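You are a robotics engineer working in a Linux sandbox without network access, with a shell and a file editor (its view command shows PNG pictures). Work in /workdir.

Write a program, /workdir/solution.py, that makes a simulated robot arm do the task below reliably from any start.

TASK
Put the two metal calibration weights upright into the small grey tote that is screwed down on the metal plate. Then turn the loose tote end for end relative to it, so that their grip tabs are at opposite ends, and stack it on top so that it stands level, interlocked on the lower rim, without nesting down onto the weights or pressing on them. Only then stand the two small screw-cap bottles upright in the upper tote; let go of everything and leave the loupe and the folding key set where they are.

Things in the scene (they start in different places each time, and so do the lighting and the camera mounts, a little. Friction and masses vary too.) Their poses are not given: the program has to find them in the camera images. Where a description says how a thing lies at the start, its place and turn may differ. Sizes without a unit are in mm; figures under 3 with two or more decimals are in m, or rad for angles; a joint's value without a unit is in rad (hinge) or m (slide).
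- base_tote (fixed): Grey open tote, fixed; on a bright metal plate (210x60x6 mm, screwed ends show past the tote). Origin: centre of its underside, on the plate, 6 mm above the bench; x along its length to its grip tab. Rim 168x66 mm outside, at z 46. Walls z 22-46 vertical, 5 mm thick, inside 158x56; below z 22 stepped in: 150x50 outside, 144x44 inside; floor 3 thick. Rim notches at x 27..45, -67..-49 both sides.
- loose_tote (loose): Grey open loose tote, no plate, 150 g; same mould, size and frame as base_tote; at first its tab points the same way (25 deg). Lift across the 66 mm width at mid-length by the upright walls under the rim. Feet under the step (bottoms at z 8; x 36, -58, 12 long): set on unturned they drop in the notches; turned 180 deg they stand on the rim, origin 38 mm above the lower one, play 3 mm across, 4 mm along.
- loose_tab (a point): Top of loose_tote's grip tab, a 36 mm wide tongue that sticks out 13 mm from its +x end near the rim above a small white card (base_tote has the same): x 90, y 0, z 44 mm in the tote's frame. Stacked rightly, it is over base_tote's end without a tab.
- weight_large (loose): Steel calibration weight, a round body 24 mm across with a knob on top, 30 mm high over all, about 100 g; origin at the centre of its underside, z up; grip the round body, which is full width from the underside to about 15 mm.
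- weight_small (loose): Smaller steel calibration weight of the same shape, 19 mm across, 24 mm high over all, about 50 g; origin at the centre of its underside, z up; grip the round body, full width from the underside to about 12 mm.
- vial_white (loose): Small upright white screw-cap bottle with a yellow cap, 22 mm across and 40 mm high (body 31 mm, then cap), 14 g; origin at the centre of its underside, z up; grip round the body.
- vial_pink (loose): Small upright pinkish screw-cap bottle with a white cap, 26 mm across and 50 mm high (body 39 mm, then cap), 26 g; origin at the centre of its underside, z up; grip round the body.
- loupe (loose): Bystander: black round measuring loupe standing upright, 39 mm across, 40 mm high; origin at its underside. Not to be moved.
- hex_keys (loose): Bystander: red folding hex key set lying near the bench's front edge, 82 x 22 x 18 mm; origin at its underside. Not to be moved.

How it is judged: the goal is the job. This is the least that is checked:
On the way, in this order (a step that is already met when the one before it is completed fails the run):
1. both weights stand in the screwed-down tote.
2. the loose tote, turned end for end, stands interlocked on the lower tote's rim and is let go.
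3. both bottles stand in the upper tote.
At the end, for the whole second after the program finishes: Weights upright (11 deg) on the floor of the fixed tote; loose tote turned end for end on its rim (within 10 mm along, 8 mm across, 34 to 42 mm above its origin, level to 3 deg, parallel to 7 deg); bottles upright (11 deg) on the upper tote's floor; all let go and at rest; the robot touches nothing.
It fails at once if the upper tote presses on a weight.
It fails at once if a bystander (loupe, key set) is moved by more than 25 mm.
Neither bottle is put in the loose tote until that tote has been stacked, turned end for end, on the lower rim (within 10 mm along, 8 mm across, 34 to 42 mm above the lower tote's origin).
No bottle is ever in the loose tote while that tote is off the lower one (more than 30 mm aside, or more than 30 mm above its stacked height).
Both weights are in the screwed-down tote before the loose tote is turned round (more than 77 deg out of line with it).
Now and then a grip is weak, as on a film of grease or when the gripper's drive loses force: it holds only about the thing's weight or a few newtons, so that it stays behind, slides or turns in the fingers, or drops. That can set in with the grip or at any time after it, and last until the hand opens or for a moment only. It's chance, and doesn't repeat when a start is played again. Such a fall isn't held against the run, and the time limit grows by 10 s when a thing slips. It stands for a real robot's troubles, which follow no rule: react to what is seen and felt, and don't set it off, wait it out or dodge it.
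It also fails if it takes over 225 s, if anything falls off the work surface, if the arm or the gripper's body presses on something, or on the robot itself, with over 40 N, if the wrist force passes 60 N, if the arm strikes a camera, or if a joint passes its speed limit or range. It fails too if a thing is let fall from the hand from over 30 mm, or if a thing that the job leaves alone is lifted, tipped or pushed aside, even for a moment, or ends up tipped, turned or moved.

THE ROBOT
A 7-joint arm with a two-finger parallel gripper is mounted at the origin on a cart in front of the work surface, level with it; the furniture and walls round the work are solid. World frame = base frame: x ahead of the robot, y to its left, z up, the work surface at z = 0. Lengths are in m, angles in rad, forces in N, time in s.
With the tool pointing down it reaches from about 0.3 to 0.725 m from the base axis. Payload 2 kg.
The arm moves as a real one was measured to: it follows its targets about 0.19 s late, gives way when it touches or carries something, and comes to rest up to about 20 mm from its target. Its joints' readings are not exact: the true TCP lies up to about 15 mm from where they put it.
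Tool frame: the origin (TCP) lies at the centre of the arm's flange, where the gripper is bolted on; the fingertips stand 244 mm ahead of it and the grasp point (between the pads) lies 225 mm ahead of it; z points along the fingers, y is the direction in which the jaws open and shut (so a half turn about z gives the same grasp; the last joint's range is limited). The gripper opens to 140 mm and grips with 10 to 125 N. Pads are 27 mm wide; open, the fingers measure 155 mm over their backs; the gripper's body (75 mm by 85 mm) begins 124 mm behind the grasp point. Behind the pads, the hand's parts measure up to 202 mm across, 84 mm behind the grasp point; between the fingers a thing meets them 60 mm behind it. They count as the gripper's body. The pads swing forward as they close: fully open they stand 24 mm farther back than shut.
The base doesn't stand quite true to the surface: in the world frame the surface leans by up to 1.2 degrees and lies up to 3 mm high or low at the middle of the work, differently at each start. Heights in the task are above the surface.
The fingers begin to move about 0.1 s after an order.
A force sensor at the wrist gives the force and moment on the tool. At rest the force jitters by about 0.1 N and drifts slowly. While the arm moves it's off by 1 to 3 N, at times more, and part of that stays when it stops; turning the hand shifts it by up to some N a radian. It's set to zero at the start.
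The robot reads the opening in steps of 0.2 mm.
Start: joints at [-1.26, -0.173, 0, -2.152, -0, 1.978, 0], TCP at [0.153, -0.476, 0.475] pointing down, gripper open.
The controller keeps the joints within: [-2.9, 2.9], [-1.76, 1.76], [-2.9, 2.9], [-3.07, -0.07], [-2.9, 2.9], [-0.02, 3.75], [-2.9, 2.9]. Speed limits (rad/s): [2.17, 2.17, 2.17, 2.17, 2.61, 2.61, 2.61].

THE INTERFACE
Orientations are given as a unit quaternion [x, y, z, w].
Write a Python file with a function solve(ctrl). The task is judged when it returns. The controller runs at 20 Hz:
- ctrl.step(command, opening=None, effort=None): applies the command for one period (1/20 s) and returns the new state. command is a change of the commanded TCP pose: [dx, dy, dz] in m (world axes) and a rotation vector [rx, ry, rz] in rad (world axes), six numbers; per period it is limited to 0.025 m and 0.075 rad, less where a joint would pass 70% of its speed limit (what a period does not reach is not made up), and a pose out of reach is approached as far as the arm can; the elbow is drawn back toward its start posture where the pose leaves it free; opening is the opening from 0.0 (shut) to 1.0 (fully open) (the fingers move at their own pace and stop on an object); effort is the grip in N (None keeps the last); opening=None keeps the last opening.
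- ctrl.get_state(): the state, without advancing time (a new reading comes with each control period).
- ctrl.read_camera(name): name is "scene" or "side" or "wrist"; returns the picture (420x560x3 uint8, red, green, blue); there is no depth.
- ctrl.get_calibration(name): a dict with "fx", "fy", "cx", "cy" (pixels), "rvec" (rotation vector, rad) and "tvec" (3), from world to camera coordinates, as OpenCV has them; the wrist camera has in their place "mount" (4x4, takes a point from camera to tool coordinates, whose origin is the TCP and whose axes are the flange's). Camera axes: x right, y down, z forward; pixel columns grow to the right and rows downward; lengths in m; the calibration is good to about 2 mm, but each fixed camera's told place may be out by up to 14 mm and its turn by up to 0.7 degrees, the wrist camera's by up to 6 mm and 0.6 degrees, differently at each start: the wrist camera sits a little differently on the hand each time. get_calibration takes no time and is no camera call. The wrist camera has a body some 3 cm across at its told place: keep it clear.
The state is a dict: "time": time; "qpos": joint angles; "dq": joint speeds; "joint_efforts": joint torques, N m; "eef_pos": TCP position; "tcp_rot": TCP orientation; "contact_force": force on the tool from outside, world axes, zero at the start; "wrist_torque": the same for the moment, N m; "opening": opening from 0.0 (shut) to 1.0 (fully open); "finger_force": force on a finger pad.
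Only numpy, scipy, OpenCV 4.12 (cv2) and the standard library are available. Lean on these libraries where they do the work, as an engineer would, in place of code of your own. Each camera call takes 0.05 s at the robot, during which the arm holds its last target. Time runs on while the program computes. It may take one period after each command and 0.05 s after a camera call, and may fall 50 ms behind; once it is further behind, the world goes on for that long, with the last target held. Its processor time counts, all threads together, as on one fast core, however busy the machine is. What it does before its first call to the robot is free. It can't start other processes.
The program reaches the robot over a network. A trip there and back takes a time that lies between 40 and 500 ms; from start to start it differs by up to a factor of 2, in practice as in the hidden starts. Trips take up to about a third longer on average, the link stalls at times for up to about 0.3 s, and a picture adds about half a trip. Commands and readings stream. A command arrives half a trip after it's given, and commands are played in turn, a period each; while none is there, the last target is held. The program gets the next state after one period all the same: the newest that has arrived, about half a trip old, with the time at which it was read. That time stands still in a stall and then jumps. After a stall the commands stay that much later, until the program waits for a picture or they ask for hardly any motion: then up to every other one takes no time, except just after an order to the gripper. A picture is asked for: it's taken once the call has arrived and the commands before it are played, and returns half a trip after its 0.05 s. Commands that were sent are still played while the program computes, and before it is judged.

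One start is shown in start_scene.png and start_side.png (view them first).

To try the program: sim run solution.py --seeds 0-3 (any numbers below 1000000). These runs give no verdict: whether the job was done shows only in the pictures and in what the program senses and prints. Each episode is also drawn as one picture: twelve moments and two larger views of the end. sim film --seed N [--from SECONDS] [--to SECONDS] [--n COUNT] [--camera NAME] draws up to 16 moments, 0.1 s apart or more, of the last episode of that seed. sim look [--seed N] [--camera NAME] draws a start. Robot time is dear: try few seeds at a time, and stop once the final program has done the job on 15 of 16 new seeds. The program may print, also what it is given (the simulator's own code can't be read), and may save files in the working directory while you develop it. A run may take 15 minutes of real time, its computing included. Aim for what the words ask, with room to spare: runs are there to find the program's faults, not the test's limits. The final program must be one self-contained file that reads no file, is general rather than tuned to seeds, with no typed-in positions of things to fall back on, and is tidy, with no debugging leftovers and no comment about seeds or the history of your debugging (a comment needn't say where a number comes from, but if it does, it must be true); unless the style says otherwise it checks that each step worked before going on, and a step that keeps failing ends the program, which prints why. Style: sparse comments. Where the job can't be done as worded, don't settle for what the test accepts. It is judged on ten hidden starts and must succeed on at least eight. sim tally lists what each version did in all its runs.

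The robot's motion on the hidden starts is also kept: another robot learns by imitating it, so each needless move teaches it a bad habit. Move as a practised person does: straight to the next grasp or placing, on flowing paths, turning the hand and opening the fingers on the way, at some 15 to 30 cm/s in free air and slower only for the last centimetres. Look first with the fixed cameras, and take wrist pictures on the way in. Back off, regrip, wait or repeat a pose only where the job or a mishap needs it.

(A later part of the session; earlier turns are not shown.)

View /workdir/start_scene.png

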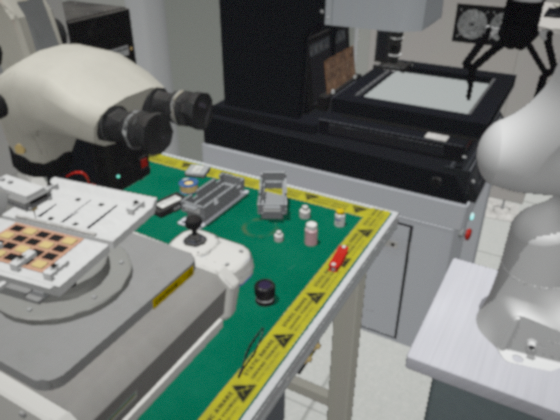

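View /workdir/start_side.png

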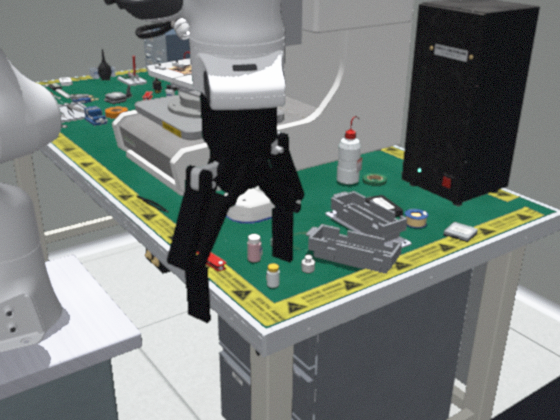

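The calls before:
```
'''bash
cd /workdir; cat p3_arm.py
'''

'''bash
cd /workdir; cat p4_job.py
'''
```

```text


# ---------------------------------------------------------------- the arm

class Mishap(Exception):
    pass


def hand_frame(pose):
    """Fingertip frame of a pose (x, y, z, yaw, pitch, roll); pitch is about the jaws' axis."""
    return frame(pose[:3], rot(UP * pose[3]) @ rot((0, pose[4], 0)) @ rot((pose[5], 0, 0)) @ down(0))


def hand_pose(T, near_yaw):
    R = T[:3, :3] @ down(0)
    return np.r_[T[:3, 3], near_yaw + wrap(heading(R) - near_yaw), -np.arcsin(R[2, 0]), np.arctan2(R[2, 1], R[2, 2])]


def ease(u, edge):
    """Progress 0..1 with smooth speed ramps that each take the share edge of the time."""
    u = np.clip(u, 0, 1)
    rise = lambda t: np.where(t < edge, t / 2 - edge * np.sin(np.pi * t / edge) / (2 * np.pi), t - edge / 2) / (1 - edge)
    return np.where(u < .5, rise(u), 1 - rise(1 - u))


class Arm:
    """Moves the fingertips in the bench's frame, feeding forward a fitted model of the arm's lag and friction."""
    DT = .05
    KQ = np.diag([18.1, 26.3, 25.7, 22.3, 35.3, 22., 10.7])
    DQ = np.diag([3.7, 5.7, 8.2, 5.5, 2.3, 1.5, 1.5])
    KX, DX = np.repeat([465., 17.], 3), np.repeat([39.7, 2.27], 3)
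    FRICTION, LOAD_FRICTION = np.array([.77, .81, .56, 1.04, .86, .71, .61]), np.array([0, .013, 0, 0, 0, 0, 0])
    BIAS, LOAD_BIAS = np.array([.05, .07, -.02, .14, .2, .17, -.05]), np.array([0, -.003, -.023, -.003, 0, 0, 0])
    SAG = 3.1
    LOW, HIGH = np.array([[-2.6, -1.4, -2.6, -2.85, -2.6, .6, -2.65], [2.6, 1.4, 2.6, -.75, 2.6, 3.5, 2.65]])
    MASSES = np.array([4.97, .65, 3.23, 3.59, 1.23, 1.67, 2.04])
    CENTRES = np.array([[4, 2, -48], [-3, -29, 4], [28, 39, -67], [-53, 104, 27], [-12, 41, -38], [60, -14, -10], [4, 0, 140]]) * MM

    def __init__(self, ctrl):
        self.ctrl, self.scene, self.state = ctrl, None, ctrl.get_state()
        self.q, self.v = np.array(self.state['qpos']), np.zeros(7)
        self.target = np.array([-1.26, -.173, 0, -2.152, 0, 1.978, 0])
        self.load, self.gripped, self.settling = 0., None, 0
        self.rest, self.short = np.zeros((2, 3))
        self.opening = self.effort = None

    @property
    def width(self):
        return self.state['opening'] * .14

    def narrowed(self):
        return self.gripped is not None and self.width < self.gripped - .0011

    def pose(self):
        return hand_pose(inv(self.scene.bench()) @ self.scene.hand(self.q), self.q[0] + self.q[2] - self.q[6])

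    def reaches(self, pose):
        """Whether the pose can be had with room to spare at every joint."""
        q, want = self.q.copy(), self.scene.bench() @ hand_frame(pose) @ inv(TIP)
        for _ in range(40):
            F = joint_frames(q)
            T = F[-1] @ FLANGE
            J, error = jacobian(F, T[:3, 3]), np.r_[want[:3, 3] - T[:3, 3], rotvec(want[:3, :3] @ T[:3, :3].T)]
            pinv = np.linalg.pinv(J)
            q += np.clip(pinv @ error - .3 * (np.eye(7) - pinv @ J)[2] * q[2], -.2, .2)
        return np.linalg.norm(error) < .003 and (q > self.LOW).all() and (q < self.HIGH).all()

    def tick(self, goal=None):
        """One period: the command that takes the model's fingertips to the world frame goal (None holds still)."""
        F = joint_frames(self.q)
        p = (F[-1] @ FLANGE)[:3, 3]
        J = jacobian(F, p)
        pinv, null = np.linalg.pinv(J), np.linalg.svd(J)[2][-1]
        move = np.zeros(7)
        for _ in range(0 if goal is None else 2):
            now, want = self.scene.hand(self.q + move) @ inv(TIP), goal @ inv(TIP)
            move += pinv @ np.r_[want[:3, 3] - now[:3, 3], rotvec(want[:3, :3] @ now[:3, :3].T)]
        move /= max(1, abs(move).max() / .066)
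        move *= ((self.q + move > self.LOW - .15) | (move > 0)).all() and ((self.q + move < self.HIGH + .1) | (move < 0)).all()
        centres = np.einsum('nij,nj->ni', F[:, :3, :3], self.CENTRES) + F[:, :3, 3]
        levers = np.cross(F[None, :, :3, 2], centres[:, None] - F[None, :, :3, 3]) * np.tri(7)[..., None]
        M = np.einsum('n,nik,njk->ij', self.MASSES, levers, levers) + .16 * np.eye(7)
        gravity = 9.81 * self.MASSES @ levers[..., 2]
        K, D = self.KQ + (J.T * self.KX) @ J, self.DQ + (J.T * self.DX) @ J
        bias = self.BIAS + self.LOAD_BIAS * gravity - J[2] * (self.SAG + 9.81 * self.load)
        friction = self.FRICTION + self.LOAD_FRICTION * abs(gravity)
        # The elbow's swing cannot be commanded: find the speed at which it balances.
        G = joint_frames(self.target)
        swing = np.linalg.svd(jacobian(G, p))[2][-1]
        swing *= np.sign(swing @ null)
        drift = self.target - .05 * swing * swing[2] * self.target[2]
        v = move / self.DT + np.linspace(-1, 1, 401)[:, None] ** 3 * null
        need = (v - self.v) @ M / self.DT + v @ D + friction * np.clip(v / .0012, -1, 1) - bias
        targets = self.q + v * self.DT + np.linalg.solve(K, need.T).T
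        off = np.maximum.accumulate((targets - drift) @ swing)
        at = np.interp(0, off, np.arange(len(off)))
        i = min(int(at), len(off) - 2)
        self.v, wanted = (a[i] + (a[i + 1] - a[i]) * (at - i) for a in (v, targets))
        self.q = self.q + self.v * self.DT
        old, new = G[-1] @ FLANGE, tcp(wanted)
        command = np.r_[new[:3, 3] - old[:3, 3], rotvec(new[:3, :3] @ old[:3, :3].T)]
        share = 1 / max(1, np.linalg.norm(command[:3]) / .0245, np.linalg.norm(command[3:]) / .074,
                        abs(wanted - self.target).max() / .068)
        self.settling = 10 if share < .9 else self.settling - 1
        self.target = self.target + share * (wanted - self.target)
        if share < 1:
            new = tcp(self.target)
            command = np.r_[new[:3, 3] - old[:3, 3], rotvec(new[:3, :3] @ old[:3, :3].T)]
        self.state = self.ctrl.step(command, opening=self.opening, effort=self.effort)
        self.opening = self.effort = None

    def fingers(self, width, effort=None):
        self.opening, self.effort = min(width / .14, 1.), effort

    def follow(self, path, opening=None):
        """Play poses a period apart; opening is (height of the fingertips from which, width)."""
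        bench, pushed = self.scene.bench(), 0
        for i, pose in enumerate(path):
            if opening and (pose[2] >= opening[0] or i == len(path) - 1):
                self.fingers(opening[1])
                opening = None
            self.tick(bench @ hand_frame(pose))
            pushed = pushed + 1 if np.linalg.norm(self.state['contact_force'] - self.rest) > 14 else 0
            if pushed > 2 and pose[2] <= path[max(i - 1, 0)][2] + .0005 or self.narrowed():
                speed = pose - path[max(i - 1, 0)]
                for share in np.cumsum(np.linspace(1, 0, 6)[1:]) if i + 6 < len(path) else ():
                    self.tick(bench @ hand_frame(pose + speed * share))
                raise Mishap('the grip gave way' if self.narrowed() else 'the hand met something')

    def leg(self, delta, speed):
        """Offsets, a period apart, along a straight move."""
        cruise = max(np.linalg.norm(delta[:3]) / speed, np.linalg.norm(delta[3:] * (1, 1.7, 1.7)) / 1.1)
        time = max(cruise + .55, .4) if cruise > .55 else max(1.1 * np.sqrt(cruise / .55), .3)
        n = int(np.ceil(time / self.DT))
        return ease(np.arange(1, n + 1) / n, min(.55 / time, .5))[:, None] * delta

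    def line(self, goal, speed=.12):
        start = self.pose()
        self.follow(start + self.leg(goal - start, speed))

    def arc(self, goal, clear, opening=None, creep=0.):
        """Rise, cross and come down in one flowing move: sideways only above clear, slowly for the last creep."""
        start = self.pose()
        top = max(clear + .012, min(start[2], goal[2]))
        across = goal - start
        across[2] = (goal[2] - top if goal[2] > top else 0) - (start[2] - top if start[2] > top else 0)
        lift = np.array([0, 0, 1., 0, 0, 0])
        up, over = self.leg(lift * max(top - start[2], 0), .22), self.leg(across, .3)
        creep = np.clip(top - goal[2], 0, creep)
        drop, last = self.leg(lift * min(goal[2] + creep - top, 0), .15), self.leg(-lift * creep, .015)
        stray = lambda d: np.hypot(d[:, 0], d[:, 1]) + .1 * np.linalg.norm(d[:, 3:], axis=1)
        begin = max((start[2] + up[:, 2] < clear).sum() - (stray(over) < .003).sum(), 0)
        land = max(begin + (stray(over - across) > .003).sum() - (top + drop[:, 2] > clear).sum(), 0)
        touch = max(land + len(drop) - len(last) // 2, begin + len(over) - 2) if creep else 0
        n = np.arange(max(len(up), begin + len(over), land + len(drop), touch + len(last)))
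        at = lambda leg, first: leg[np.clip(n - first, 0, len(leg) - 1)] * (n >= first)[:, None]
        path = start + at(up, 0) + at(over, begin) + at(drop, land) + at(last, touch)
        self.follow(path, opening and (min(clear, top - .005), opening))

    def sync(self):
        """Restart the model from the readings, once the arm is at rest."""
        expected = self.scene.hand(self.q)
        self.q, self.v = np.array(self.state['qpos']), np.zeros(7)
        self.short = (self.scene.hand(self.q) - expected)[:3, 3]

    def wait(self, done, limit):
        """Hold still until done() or for limit seconds."""
        end = self.state['time'] + limit
        while not done() and self.state['time'] < end:
            self.tick()
        return done()

    def picture(self):
        for _ in range(max(self.settling, 3)):
            self.tick()
        image, expected = self.ctrl.read_camera('wrist'), self.q
        self.state = self.ctrl.get_state()
        self.sync()
        force, miss = np.array(self.state['contact_force']), np.linalg.norm(self.short)
        if miss > .01 and np.linalg.norm(force - self.rest) < 250 * miss:
            # Far off with nothing in the way: the controller's target is not where the model has it.
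            self.target, self.short = self.target + self.q - expected, np.zeros(3)
        if np.linalg.norm(self.short) < .005:
            self.rest = force
        return View(image, self.ctrl.get_calibration('wrist'), self.q, self.width)
```

```text


# ---------------------------------------------------------------- the job

STACKED, FLOOR = .038, .003
LIFT = np.array([0, 0, 1., 0, 0, 0])
SLANT = .75
TRIES = 5


class Job:
    def __init__(self, ctrl):
        self.arm = Arm(ctrl)
        self.fixed = [View(ctrl.read_camera(n), ctrl.get_calibration(n)) for n in ('scene', 'side')]
        self.scene = self.arm.scene = Scene(np.array(ctrl.get_calibration('wrist')['mount']), work_centre(self.fixed))
        self.grid = Grid(self.scene.centre, .37, .0025)
        self.free, self.mat = np.zeros((2, *self.grid.size), np.uint8)
        self.askew, self.mishaps = {}, 0

    def where(self, name):
        return self.askew[name] if name in self.askew else inv(self.scene.bench()) @ self.scene.pose(name)

    def middle(self, name):
        return apply(self.where(name), UP * SHAPES[name].height / 2)

    def set_pose(self, name, T):
        """Record a pose; things that do not stand level are kept outside the filter."""
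        self.askew.pop(name, None)
        floor = T[2, 3]
        if name == LOOSE and self.on_seat(T):
            floor = self.seat()[2, 3]
        elif abs(floor) < .0025:
            floor = 0.
        self.scene.put(name, np.r_[T[:2, 3], heading(T)], .002, floor)
        if lean(T) > .5 or name == LOOSE and not self.on_seat(T) and (floor or lean(T) > .045):
            self.askew[name] = T

    def is_in(self, name, tote):
        x, y, z = apply(inv(self.where(tote)), self.middle(name))
        return abs(x) < .072 and abs(y) < .022 and 0 < z < .034

    def stands_in(self, name, tote):
        return name not in self.askew and self.is_in(name, tote)

    def look(self):
        view = self.arm.picture()
        if self.arm.gripped is None:
            self.scene.see_fingers(view)
        return view

    def cover(self, view, names, grow=2):
        C, out = self.scene.camera(view) @ self.scene.bench(), np.zeros(view.dark.shape, np.uint8)
        for name in names:
            out |= view.silhouette(C @ self.where(name), SHAPES[name].parts)
        return cv2.dilate(out, disc(grow))

    # ------------------------------------------------------------ room to move

    def map_bench(self, view):
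        """Mark where this picture shows no clutter; known things are kept clear of by their shapes."""
        tape = cv2.morphologyEx((view.yellow > .5).astype(np.uint8), cv2.MORPH_CLOSE, np.ones((31, 31), np.uint8))
        bare = (view.green + view.yellow > .45) | tape & (view.pale + view.red < .5) | (self.cover(view, self.scene.floor, 4) > 0)
        edge = (self.scene.bench_mask(view) == 0) & (cv2.dilate(tape, np.ones((61, 61), np.uint8)) > 0)
        C = self.scene.camera(view) @ self.scene.bench()
        self.free |= view.plan((bare | edge) * view.clear, C, self.grid) > .5
        self.mat |= view.plan(view.green * view.clear, C, self.grid) > .5

    def obstacles(self, but):
        """Points on the tops of things. Clutter is taken to be the taller the farther it is from bare bench."""
        taken = cv2.morphologyEx(1 - self.free, cv2.MORPH_OPEN, disc(2))
        depth = cv2.distanceTransform(taken, cv2.DIST_L2, 3) * self.grid.step
        near = (taken > 0) & (depth < .08)
        out = [np.c_[self.grid.xy[near], np.minimum(.04 + 1.6 * depth[near], .11)]]
        for name in self.scene.floor:
            if name != but:
                shape = SHAPES[name]
                out.append(apply(self.where(name), shape.points if name in TOTES else np.concatenate(shape.parts)))
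        return np.concatenate(out)

    def clear_height(self, a, b, radius, but):
        points = self.obstacles(but)
        way, off = b[:2] - a[:2], points[:, :2] - a[:2]
        off = off - np.clip(off @ way / (way @ way + 1e-9), 0, 1)[:, None] * way
        return np.max(points[np.linalg.norm(off, axis=1) < radius, 2], initial=.02) + .01

    def approach(self, goal, radius, hang=0., carried=None, opening=None, spare=0.):
        """Go to a pose just above goal, over whatever is on the way."""
        over = self.clear_height(goal, goal, radius, carried) + hang + .006
        clear = self.clear_height(self.arm.pose(), goal, radius, carried) + hang + spare
        self.arm.arc(np.r_[goal[:2], max(over, goal[2] + .02), goal[3:]], clear, opening)

    def descend(self, goal, creep=0.):
        self.arm.arc(goal, self.arm.pose()[2] - .012, creep=creep)

    @staticmethod
    def hand_room(points, pose, width):
        """Least gap between the hand and the things under these points."""
        points = np.concatenate([points * (1, 1, share) for share in (1, .6, .3)])
        local = apply(inv(hand_frame(pose)), points)
        room = .1
        for x, y, back, front in ((.0135, width / 2 + .0075, -.05, 0), (.02, width / 2 + .036, -.14, -.052),
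                                  (.045, .065, -.2, -.14), (.1, .065, -.35, -.2)):
            gap = np.c_[abs(local[:, :2]) - (x, y), np.maximum(local[:, 2] - front, back - local[:, 2])]
            room = np.min(np.where(gap.max(1) > 0, np.linalg.norm(np.maximum(gap, 0), axis=1), gap[:, :2].max(1)), initial=room)
        return room

    def around(self, name, radius):
        points = self.obstacles(name)
        return points[np.linalg.norm(points[:, :2] - self.middle(name)[:2], axis=1) < radius]

    @staticmethod
    def yaws(xy, yaw, period):
        """The equivalents of yaw that the last joint can reach at xy."""
        options = yaw + period * np.arange(-80, 81)
        return options[abs(options - np.arctan2(xy[1], xy[0])) < 2.6]

    def nearest_yaw(self, xy, yaw, period):
        options = self.yaws(xy, yaw, period)
        return options[abs(options - self.arm.pose()[3]).argmin()]

    # ------------------------------------------------------------ finding things

    def overviews(self):
        start, centre = self.arm.pose(), self.scene.centre
        aim = centre + .03 * (start[:2] - centre) / np.linalg.norm(start[:2] - centre)
        for shift in ((0, 0), (.06, -.07), (-.03, .08)):
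            self.arm.arc(np.r_[aim + shift, .29, 0, 0, 0], .13, .14)
            yield self.look()

    def survey(self):
        scene = self.scene
        missing = lambda names: [n for n in names if n not in scene.floor]
        for view in self.overviews():
            if missing(TOTES):
                scene.find_totes(view, missing(TOTES))
            if not missing(TOTES):
                scene.find_items(view, missing(ITEMS), self.cover(view, scene.floor), self.fixed)
                self.map_bench(view)
            if not missing(SHAPES):
                return
        raise GiveUp('cannot find the ' + ' or the '.join(missing(SHAPES)))

    def confirm(self, view, name):
        """Check that a round thing stands about where it is thought to be, and refine its place."""
        scene, shape = self.scene, SHAPES[name]
        T = scene.camera(view) @ scene.pose(name)
        spread = np.diag(np.array([.0015, .0015, .0007, .005, .005, .005]) ** 2)
        fits = []
        for start in (T, match_outline(view, shape, T, 12, view.clear)[0], match_round(view, shape, T, 12)[0]):
            xi, _, share = fit_edges(view, shape, start, spread)
            start = start @ twist(xi)
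            fits.append((share + .5 * match_outline(view, shape, start, 1.5, view.clear)[1], start))
        score, seen = max(fits, key=lambda f: f[0])
        LOG('confirm', name, score, (seen - T)[:3, 3] * 1000)
        if score < .52:
            return False
        if np.linalg.norm((seen - T)[:3, 3]) > .0025:
            scene.put(name, scene.drop_to(view, seen, scene.floor[name], shape.height), .002, scene.floor[name])
        scene.see(view, name)
        return True

    def spot_item(self, view, name, near=None):
        """Search a picture for a lost weight or bottle, on the bench and in the open totes."""
        scene = self.scene
        others = [n for n in SHAPES if n != name]
        totes = [LOOSE] if self.seated() else TOTES
        things = [n for n in others if n in ITEMS and not (self.seated() and self.is_in(n, BASE))]
        covered = self.cover(view, others)
        floors = [apply(self.where(t), (x, 0, FLOOR)) for t in totes for x in (-.056, -.028, 0, .028, .056)]
        found = [scene.search(view, name, [p for p in spots if near is None or np.linalg.norm((p - near)[:2]) < .05], hidden)
                 for spots, hidden in ((scene.blobs(view, covered), covered), (floors, self.cover(view, things)))]
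        score, T = max(found, key=lambda f: f[0])
        LOG('search', name, [round(f[0], 2) for f in found], None if T is None else np.r_[T[:3, 3] * 1000, np.degrees(lean(T))])
        if score > .85:
            self.set_pose(name, T)
        return score > .85

    def spot_tote(self, view, guesses):
        """Search a picture for the loose tote in any slightly tipped pose near the guesses."""
        C, shape = self.scene.camera(view) @ self.scene.bench(), SHAPES[LOOSE]
        wide = np.diag(np.array([.006, .005, .005, .08, .06, .06]) ** 2)
        fits, base = [(0., None)], self.where(BASE)
        base_share = fit_edges(view, SHAPES[BASE], C @ base, wide / 25)[2]
        for T in guesses:
            for spread in (wide, wide / 4):
                xi, _, share = fit_edges(view, shape, C @ T, spread)
                T = T @ twist(xi)
            x, y, z = apply(inv(base), T[:3, 3])
            on_base = abs(x) < .06 and abs(y) < .04
            if not (on_base and (z < .018 or share < base_share)):
                fits.append((share, T))
        share, T = max(fits, key=lambda f: f[0])
        LOG('tote search', share, None if T is None else np.r_[T[:3, 3] * 1000, np.degrees([heading(T), lean(T)])])
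        if share > .33:
            self.set_pose(LOOSE, T)
        return share > .33

    def find_item(self, view, name):
        if not (self.spot_item(view, name) or any(self.spot_item(v, name) for v in self.overviews())):
            raise GiveUp('cannot find the %s again' % name)

    def find_tote(self, view):
        if self.spot_tote(view, [self.where(LOOSE), self.seat()]):
            return
        tips = [twist(np.r_[0, 0, z, roll, pitch, 0]) for z, roll, pitch in
                ((0, 0, 0), (.048, 0, 0), (.024, 0, .33), (.024, 0, -.33), (.02, .5, 0), (.02, -.5, 0))]
        for view in self.overviews():
            places = [frame(np.r_[g[:2], 0], rot(UP * (g[2] + flip)))
                      for g in self.scene.tote_guesses(view, 3) for flip in (0, np.pi)]
            if self.spot_tote(view, [self.seat()] + [p @ t for p in places for t in tips]):
                return
        raise GiveUp('cannot find the loose tote again')

    def recover(self, name):
        """After a mishap: set down whatever is held, let go, and find the thing again."""
        if self.arm.gripped is not None and self.arm.width > .007:
            self.lower_until_down()
        view = self.release(max(self.arm.width + .008, 2 * SHAPES[name].radius + .014) if name in ITEMS else .082)
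        self.find_item(view, name) if name in ITEMS else self.find_tote(view)

    # ------------------------------------------------------------ holding things

    def grip(self, name, least, most, effort):
        """Close on a thing whose width is within these bounds, and return its pose in the hand."""
        arm = self.arm
        arm.fingers(0., effort)
        arm.wait(lambda: arm.width < most, 1.8)
        firm = arm.wait(lambda: arm.state['finger_force'] > .7 * effort, .4)
        arm.sync()
        LOG('grip', name, arm.width * 1000, arm.state['finger_force'])
        if not firm or not least - .0045 < arm.width < most + .001:
            raise Mishap('no firm grip on the ' + name)
        arm.tick()
        arm.gripped, arm.load = arm.width, SHAPES[name].mass
        held = inv(hand_frame(arm.pose())) @ self.where(name)
        held[1, 3] -= apply(held, UP * SHAPES[name].height / 2)[1]
        return held

    def in_hand(self, view, name, held):
        arm = self.arm
        if arm.width < .007:
            raise Mishap('the %s was lost' % name)
        share, T = fit_held(view, name, inv(self.scene.lens()) @ TIP, held, arm.narrowed())
        LOG('in hand', name, share, untwist(inv(held) @ T) * 1000, arm.width * 1000)
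        arm.gripped = arm.width
        return T if share > .2 else held

    @staticmethod
    def hang(name, pose, held):
        return pose[2] - apply(hand_frame(pose) @ held, np.concatenate(SHAPES[name].parts))[:, 2].min()

    def carry(self, name, held, goal, radius):
        """Bring a thing to just above goal(held); returns a picture from there and the pose in the hand."""
        arm = self.arm
        for _ in range(TRIES):
            hang = self.hang(name, goal(held), held)
            try:
                # The spare height lets the thing pass over the rest even if it slides to the fingertips.
                self.approach(goal(held), radius, hang, name, spare=max(SHAPES[name].height - hang - .019, 0))
                view = self.look()
                if np.linalg.norm(arm.short) < .009:
                    return view, self.in_hand(view, name, held)
                self.report('the %s is caught on something' % name)
            except Mishap as what:
                if arm.width < .007:
                    raise Mishap('the %s was lost' % name)
                self.report(what)
                view = self.look()
            held = self.in_hand(view, name, held)
            arm.line(arm.pose() + LIFT * .015)
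        raise Mishap('the %s keeps sliding' % name)

    def lower_until_down(self):
        """Lower whatever is in the hand until it is felt to stand on something."""
        arm = self.arm
        arm.gripped = None
        arm.picture()
        for _ in range(12 if arm.short[2] < .004 else 0):
            goal = arm.pose() - LIFT * min(.012, arm.pose()[2] - .003)
            arm.line(goal, .03)
            arm.picture()
            if arm.short[2] > .004 or goal[2] < .004:
                return

    def release(self, width):
        arm = self.arm
        arm.gripped, arm.load = None, 0.
        arm.fingers(width)
        for _ in range(3):
            arm.tick()
        return self.look()

    # ------------------------------------------------------------ weights and bottles

    def place_in(self, name, tote):
        """A free place on the tote's floor, in the tote's frame, on the side the thing comes from if possible."""
        T = inv(self.where(tote))
        taken = [apply(T, self.middle(n))[0] for n in ITEMS if n != name and self.is_in(n, tote)]
        wish = .028 * np.sign(apply(T, self.middle(name))[0])
        room = lambda x: min([abs(x - t) for t in taken] + [.052])
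        return np.array([max(np.arange(-.038, .039, .002), key=lambda x: 9 * room(x) - abs(x - wish)), 0, FLOOR])

    def item_grasp(self, name, end_yaw):
        shape, T, now = SHAPES[name], self.where(name), self.arm.pose()
        points, options = self.around(name, .09), []
        for gap in (.009, .006, .004):
            width = 2 * (shape.radius + gap)
            for yaw in self.yaws(T[:2, 3], end_yaw, np.pi / 12):
                pose = np.r_[T[:3, 3] + UP * (.0035 if shape.height < .035 else .005), yaw, 0, 0]
                room = min(self.hand_room(points, pose, width), .006)
                turning = abs(yaw - now[3]) + .55 * abs(wrap(2 * (yaw - end_yaw))) + .2 * abs(yaw)
                options.append((turning - 600 * room - 150 * gap, pose, width, room))
            if min(options, key=lambda o: o[0])[3] >= .006:
                break
        LOG('room', min(options, key=lambda o: o[0])[3] * 1000)
        return min(options, key=lambda o: o[0])[1:3]

    def move_item(self, name, tote):
        arm, scene, shape = self.arm, self.scene, SHAPES[name]
        end_yaw = heading(self.where(tote)) + np.pi / 2
        grasp, width = self.item_grasp(name, end_yaw)
        self.approach(grasp + LIFT * (shape.height - .004), .04, opening=width)
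        view = self.look()
        if not self.confirm(view, name):
            raise Mishap('the %s is not where it was' % name)
        self.map_bench(view)
        grasp[:2] = self.where(name)[:2, 3]
        self.descend(grasp)
        held = frame(self.grip(name, 2 * shape.radius, 2 * shape.radius, 30.)[:3, 3], down(0))

        place = self.place_in(name, tote)
        yaw = self.nearest_yaw(self.where(tote)[:2, 3], end_yaw, np.pi)

        def goal(held):
            tipped = rotvec(down(0) @ held[:3, :3])[1]
            pose = np.r_[0, 0, 0, yaw, np.clip(-tipped, -.15, .15) * (abs(tipped) > .12), 0]
            pose[:3] = apply(self.where(tote), place) - apply(hand_frame(pose), held[:3, 3]) - UP * .0005
            return pose

        view, held = self.carry(name, held, goal, .035)
        hidden = cv2.dilate(view.silhouette(inv(scene.lens()) @ TIP @ held, shape.parts), disc(3))
        hidden |= self.cover(view, [n for n in ITEMS if n != name and self.is_in(n, tote)])
        share = scene.see_tote(view, tote, hidden)
        LOG('tote', share, scene.tab)
        if share < .2 and tote == LOOSE:
            self.report('the upper tote is not where it was')
            self.put_down(name, held, grasp)
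            self.find_tote(self.look())
            return self.achieve(LOOSE, self.seated, self.stack)
        self.descend(goal(held), .006)
        view = self.release(2 * shape.radius + .014)
        floor = apply(self.where(tote), place)[2]
        self.set_pose(name, frame(np.r_[apply(hand_frame(arm.pose()), held[:3, 3])[:2], floor]))
        if not self.confirm(view, name):
            raise Mishap('the %s is not seen standing in the tote' % name)
        LOG('placed', name, apply(inv(self.where(tote)), self.where(name)[:3, 3]) * 1000)

    # ------------------------------------------------------------ things that fell over

    def slant_grasps(self, name, T, points):
        """(room, pose) of the grasps of a thing lying at T with the hand leaning toward its top."""
        shape, axis, out = SHAPES[name], np.arctan2(T[1, 2], T[0, 2]), []
        tip = apply(T, UP * (.6 * shape.cylinders[0, 2] if shape.height < .035 else .012))
        rise = .002 + .0135 * np.sin(SLANT) - shape.radius
        tip = tip + UP * rise + T[:3, 2] * rise / np.tan(SLANT)
        for turn, pitch in ((0, SLANT), (np.pi, -SLANT)):
            for yaw in self.yaws(tip, axis + turn, 2 * np.pi):
                pose = np.r_[tip, yaw, pitch, 0]
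                room = self.hand_room(points, pose, 2 * shape.radius + .016)
                if room > .002 and self.arm.reaches(pose) and self.arm.reaches(pose + LIFT * .06):
                    out.append((abs(yaw - self.arm.pose()[3]), pose))
        return [pose for _, pose in sorted(out, key=lambda o: o[0])]

    def open_places(self, name):
        """Places on the bare mat well within reach, the roomy and near ones first."""
        points = self.obstacles(name)[::3, :2]
        xy = self.grid.xy[::6, ::6][cv2.erode(self.mat, disc(8))[::6, ::6] > 0]
        xy = xy[abs(np.linalg.norm(xy, axis=1) - .5) < .12]
        room = cKDTree(points).query(xy)[0]
        cost = np.linalg.norm(xy - self.middle(name)[:2], axis=1) - 6 * np.minimum(room, .045) + np.linalg.norm(xy - self.scene.centre, axis=1)
        return xy[np.argsort(cost)][:40]

    def relook(self, name):
        view = self.look()
        if not self.spot_item(view, name, self.middle(name)):
            raise Mishap('the %s is not where it was' % name)
        self.map_bench(view)

    def put_down(self, name, held, pose):
        """Set a thing down on the bench, the hand's x, y and turn as in pose."""
        hang = self.hang(name, pose, held)
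        pose = np.r_[pose[:2], max(hang, .002 + .0135 * abs(np.sin(pose[4]))), pose[3:]]
        self.approach(pose, .06, max(hang, .02), name)
        self.descend(pose, .006)
        self.release(self.arm.width + .02)
        self.set_pose(name, hand_frame(pose) @ held)
        self.arm.line(self.arm.pose() + LIFT * .06)

    def shift(self, name):
        """Take a lying thing from above and lay it where the hand can get at it aslant."""
        shape, T, points = SHAPES[name], self.where(name), self.around(name, .1)
        axis, middle, options = np.arctan2(T[1, 2], T[0, 2]), self.middle(name), []
        for yaw in self.yaws(middle, axis, np.pi / 8):
            endwise, across = abs(np.sin(yaw - axis)), abs(np.cos(yaw - axis))
            span = shape.height * endwise + 2 * shape.radius * across
            body = apply(T, UP * (shape.height / 2 if endwise > .3 else shape.cylinders[0, 2] / 2))
            for aside in (0, -.003, .003, -.006, .006):
                for gap in (.006, .002):
                    pose = np.r_[body + rot(UP * yaw) @ (aside, 0, .0025 - shape.radius), yaw, 0, 0]
                    room = min(self.hand_room(points, pose, span + 2 * gap), .003)
                    cost = 4 * endwise * across + endwise + 100 * (abs(aside) - gap) - 1000 * room + .3 * abs(yaw)
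                    options.append((cost, room, pose, span, gap))
        _, room, grasp, span, gap = min(options, key=lambda o: o[0])
        LOG('shift', room * 1000, grasp * 1000, span * 1000)
        if room < -.001:
            raise GiveUp('the %s lies where the fingers cannot get at it' % name)
        everything = self.obstacles(name)
        for xy in self.open_places(name):
            near = everything[np.linalg.norm(everything[:, :2] - xy, axis=1) < .3]
            for laid in np.arctan2(xy[1], xy[0]) + np.pi / 2 * np.array([-1, 1]):
                if self.slant_grasps(name, frame(np.r_[xy, 0]) @ lying(shape, laid), near):
                    self.approach(grasp + LIFT * .02, .045, opening=span + 2 * gap)
                    self.descend(grasp, .006)
                    held = self.grip(name, 2 * shape.radius, span, 30.)
                    yaw = self.nearest_yaw(xy, grasp[3] + laid - axis, np.pi if len(self.yaws(xy, grasp[3] + laid - axis, 2 * np.pi)) == 0 else 2 * np.pi)
                    self.put_down(name, held, np.r_[xy, 0, yaw, 0, 0])
                    return self.relook(name)
        raise GiveUp('no room to stand the %s up' % name)

    def stand_up(self, name):
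        """Grip a lying thing with the hand leaning one way, and set it down with the hand leaning the other."""
        arm, width = self.arm, 2 * SHAPES[name].radius
        self.approach(np.r_[self.middle(name)[:2], .04, self.nearest_yaw(self.middle(name), 0, .1), 0, 0], .05, opening=.06)
        self.relook(name)
        if name not in self.askew:
            return
        points = self.around(name, .3)
        grasps = self.slant_grasps(name, self.where(name), points) if self.where(name)[2, 3] < width / 2 + .002 else []
        if not grasps:
            return self.shift(name)
        grasp, points = grasps[0], self.obstacles(name)
        poses = (np.r_[xy, .011, grasp[3] + turn, -grasp[4], 0] for xy in self.open_places(name)[::4]
                 for turn in np.array([0, 1, -1, 2, -2, 3, -3]) * np.pi / 4)
        upright = next((p for p in poses if self.hand_room(points, p, width + .02) > .006 and arm.reaches(p)), None)
        LOG('slant', grasp * 1000, None if upright is None else upright * 1000)
        if upright is None:
            raise GiveUp('no room to stand the %s up' % name)
        self.approach(grasp + LIFT * .02, .06, .01, opening=width + .016)
        self.descend(grasp, .006)
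        self.put_down(name, self.grip(name, width, width, 30.), upright)
        self.approach(np.r_[self.middle(name)[:2], .05, upright[3], 0, 0], .05)
        self.relook(name)

    # ------------------------------------------------------------ the loose tote

    def seat(self):
        return self.where(BASE) @ frame(UP * STACKED) @ HALF_TURN

    def on_seat(self, T):
        T = inv(self.seat()) @ T
        return (abs(T[:3, 3]) < (.007, .0055, .0035)).all() and lean(T) < .04 and abs(heading(T)) < .08

    def seated(self):
        return self.on_seat(self.where(LOOSE))

    def tote_pose(self, along, yaw, follow):
        """Grasp of the loose tote; follow is the share of its tilt that the hand takes on."""
        T = self.where(LOOSE) @ frame((along, 0, .018 - setback(.066)), down(0))
        pose = hand_pose(T @ (HALF_TURN if abs(wrap(heading(T) - yaw)) > np.pi / 2 else np.eye(4)), yaw)
        return pose * (1, 1, 1, 1, follow, 1)

    def tote_grasp(self):
        T, now, seat = self.where(LOOSE), self.arm.pose(), self.seat()
        points, options = self.around(LOOSE, .12), []
        for yaw in self.yaws(T[:2, 3], heading(T), np.pi):
            for end in self.yaws(seat[:2, 3], yaw + wrap(heading(seat) - heading(T)), 2 * np.pi):
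                for along in (0, -.01, .01):
                    for gap in (.008, .006, .004):
                        room = min(self.hand_room(points, self.tote_pose(along, yaw, 1), .066 + 2 * gap), .005)
                        cost = abs(yaw - now[3]) + abs(end - yaw) - 600 * room - 300 * gap + 50 * abs(along)
                        options.append((cost, along, yaw, end, .066 + 2 * gap))
        for _, along, yaw, end, width in sorted(options):
            for follow in (1, .5, 0) if LOOSE in self.askew else (1,):
                pose = self.tote_pose(along, yaw, follow)
                if self.arm.reaches(pose + LIFT * .05) and self.arm.reaches(hand_pose(seat @ inv(T) @ hand_frame(pose), end)):
                    LOG('room', self.hand_room(points, pose, width) * 1000, np.array([along, yaw, end, width, follow]) * (1000, 57.3, 57.3, 1000, 1))
                    return (along, yaw, follow), end, width
        raise GiveUp('the loose tote is out of reach')

    def stack(self):
        arm, scene = self.arm, self.scene
        grasp, end, width = self.tote_grasp()
        self.approach(self.tote_pose(*grasp) + LIFT * .04, .055, opening=width)
        view = self.look()
        turned = heading(self.where(LOOSE))
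        share = self.spot_tote(view, [self.where(LOOSE)]) if LOOSE in self.askew else scene.see_tote(view, LOOSE)
        LOG('loose', share, scene.tab)
        if share < .28:
            raise Mishap('the loose tote is not where it was')
        if abs(wrap(heading(self.where(LOOSE)) - turned)) > 1:
            return
        self.map_bench(view)
        self.descend(self.tote_pose(*grasp))
        held = self.grip(LOOSE, .066, .066, 40.)

        goal = lambda held, shift=(0, 0): hand_pose(self.seat() @ frame((*shift, -.001)) @ inv(held), end)
        held = self.carry(LOOSE, held, goal, .11)[1]
        for shift in ((0, 0), (0, 0), (0, .003), (0, -.003), (.004, 0), (-.004, 0)):
            self.descend(goal(held, shift), .006)
            held = self.in_hand(self.look(), LOOSE, held)
            T = hand_frame(arm.pose()) @ held
            LOG('seated', untwist(inv(self.seat()) @ T) * 1000)
            if self.on_seat(T):
                break
            arm.line(arm.pose() + LIFT * .016)
            held = self.in_hand(self.look(), LOOSE, held)
        else:
            raise Mishap('the loose tote does not drop into the rim')
        view = self.release(.066 + .016)
        self.set_pose(LOOSE, T)
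        share = scene.see(view, LOOSE)
        LOG('stacked', share, untwist(inv(self.seat()) @ self.where(LOOSE)) * 1000)
        if share < .28:
            raise Mishap('the loose tote is not seen on the rim')

    # ------------------------------------------------------------ all of it

    def report(self, what):
        self.mishaps += 1
        print('%.1f s: %s' % (self.arm.state['time'], what))

    def achieve(self, name, done, step):
        lost = False
        for _ in range(2 * TRIES):
            try:
                if lost:
                    self.recover(name)
                    lost = False
                if done():
                    return
                if name in ITEMS and name in self.askew:
                    self.stand_up(name)
                else:
                    step()
            except Mishap as what:
                self.report(what)
                lost = True
        raise GiveUp('the %s could not be put in its place' % name)

    def fill(self, names, tote):
        here, there = self.arm.pose()[:3], self.middle(tote)
        detour = lambda n: np.linalg.norm((self.middle(n) - here)[:2]) - np.linalg.norm((self.middle(n) - there)[:2])
        for _ in range(TRIES):
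            before = self.mishaps
            for name in sorted(names, key=detour):
                self.achieve(name, lambda: self.stands_in(name, tote), lambda: self.move_item(name, tote))
            if self.mishaps == before:
                return
            # A falling thing may have knocked the other one over.
            yaw = self.nearest_yaw(there, heading(self.where(tote)) + np.pi / 2, np.pi)
            self.approach(np.r_[there + UP * .02, yaw, 0, 0], .06, opening=.11)
            view = self.look()
            for name in [n for n in names if not self.confirm(view, n)]:
                self.report('the %s no longer stands in the tote' % name)
                self.find_item(view, name)
            if all(self.stands_in(name, tote) for name in names):
                return
        raise GiveUp('things keep falling over in the ' + tote)

    def run(self):
        self.survey()
        self.fill(ITEMS[:2], BASE)
        self.achieve(LOOSE, self.seated, self.stack)
        self.fill(ITEMS[2:], LOOSE)
        self.arm.line(self.arm.pose() + LIFT * max(.13 - self.arm.pose()[2], 0), .2)


def solve(ctrl):
    try:
        Job(ctrl).run()
        print('done')
    except (GiveUp, Mishap) as why:
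        print('giving up:', why)
```

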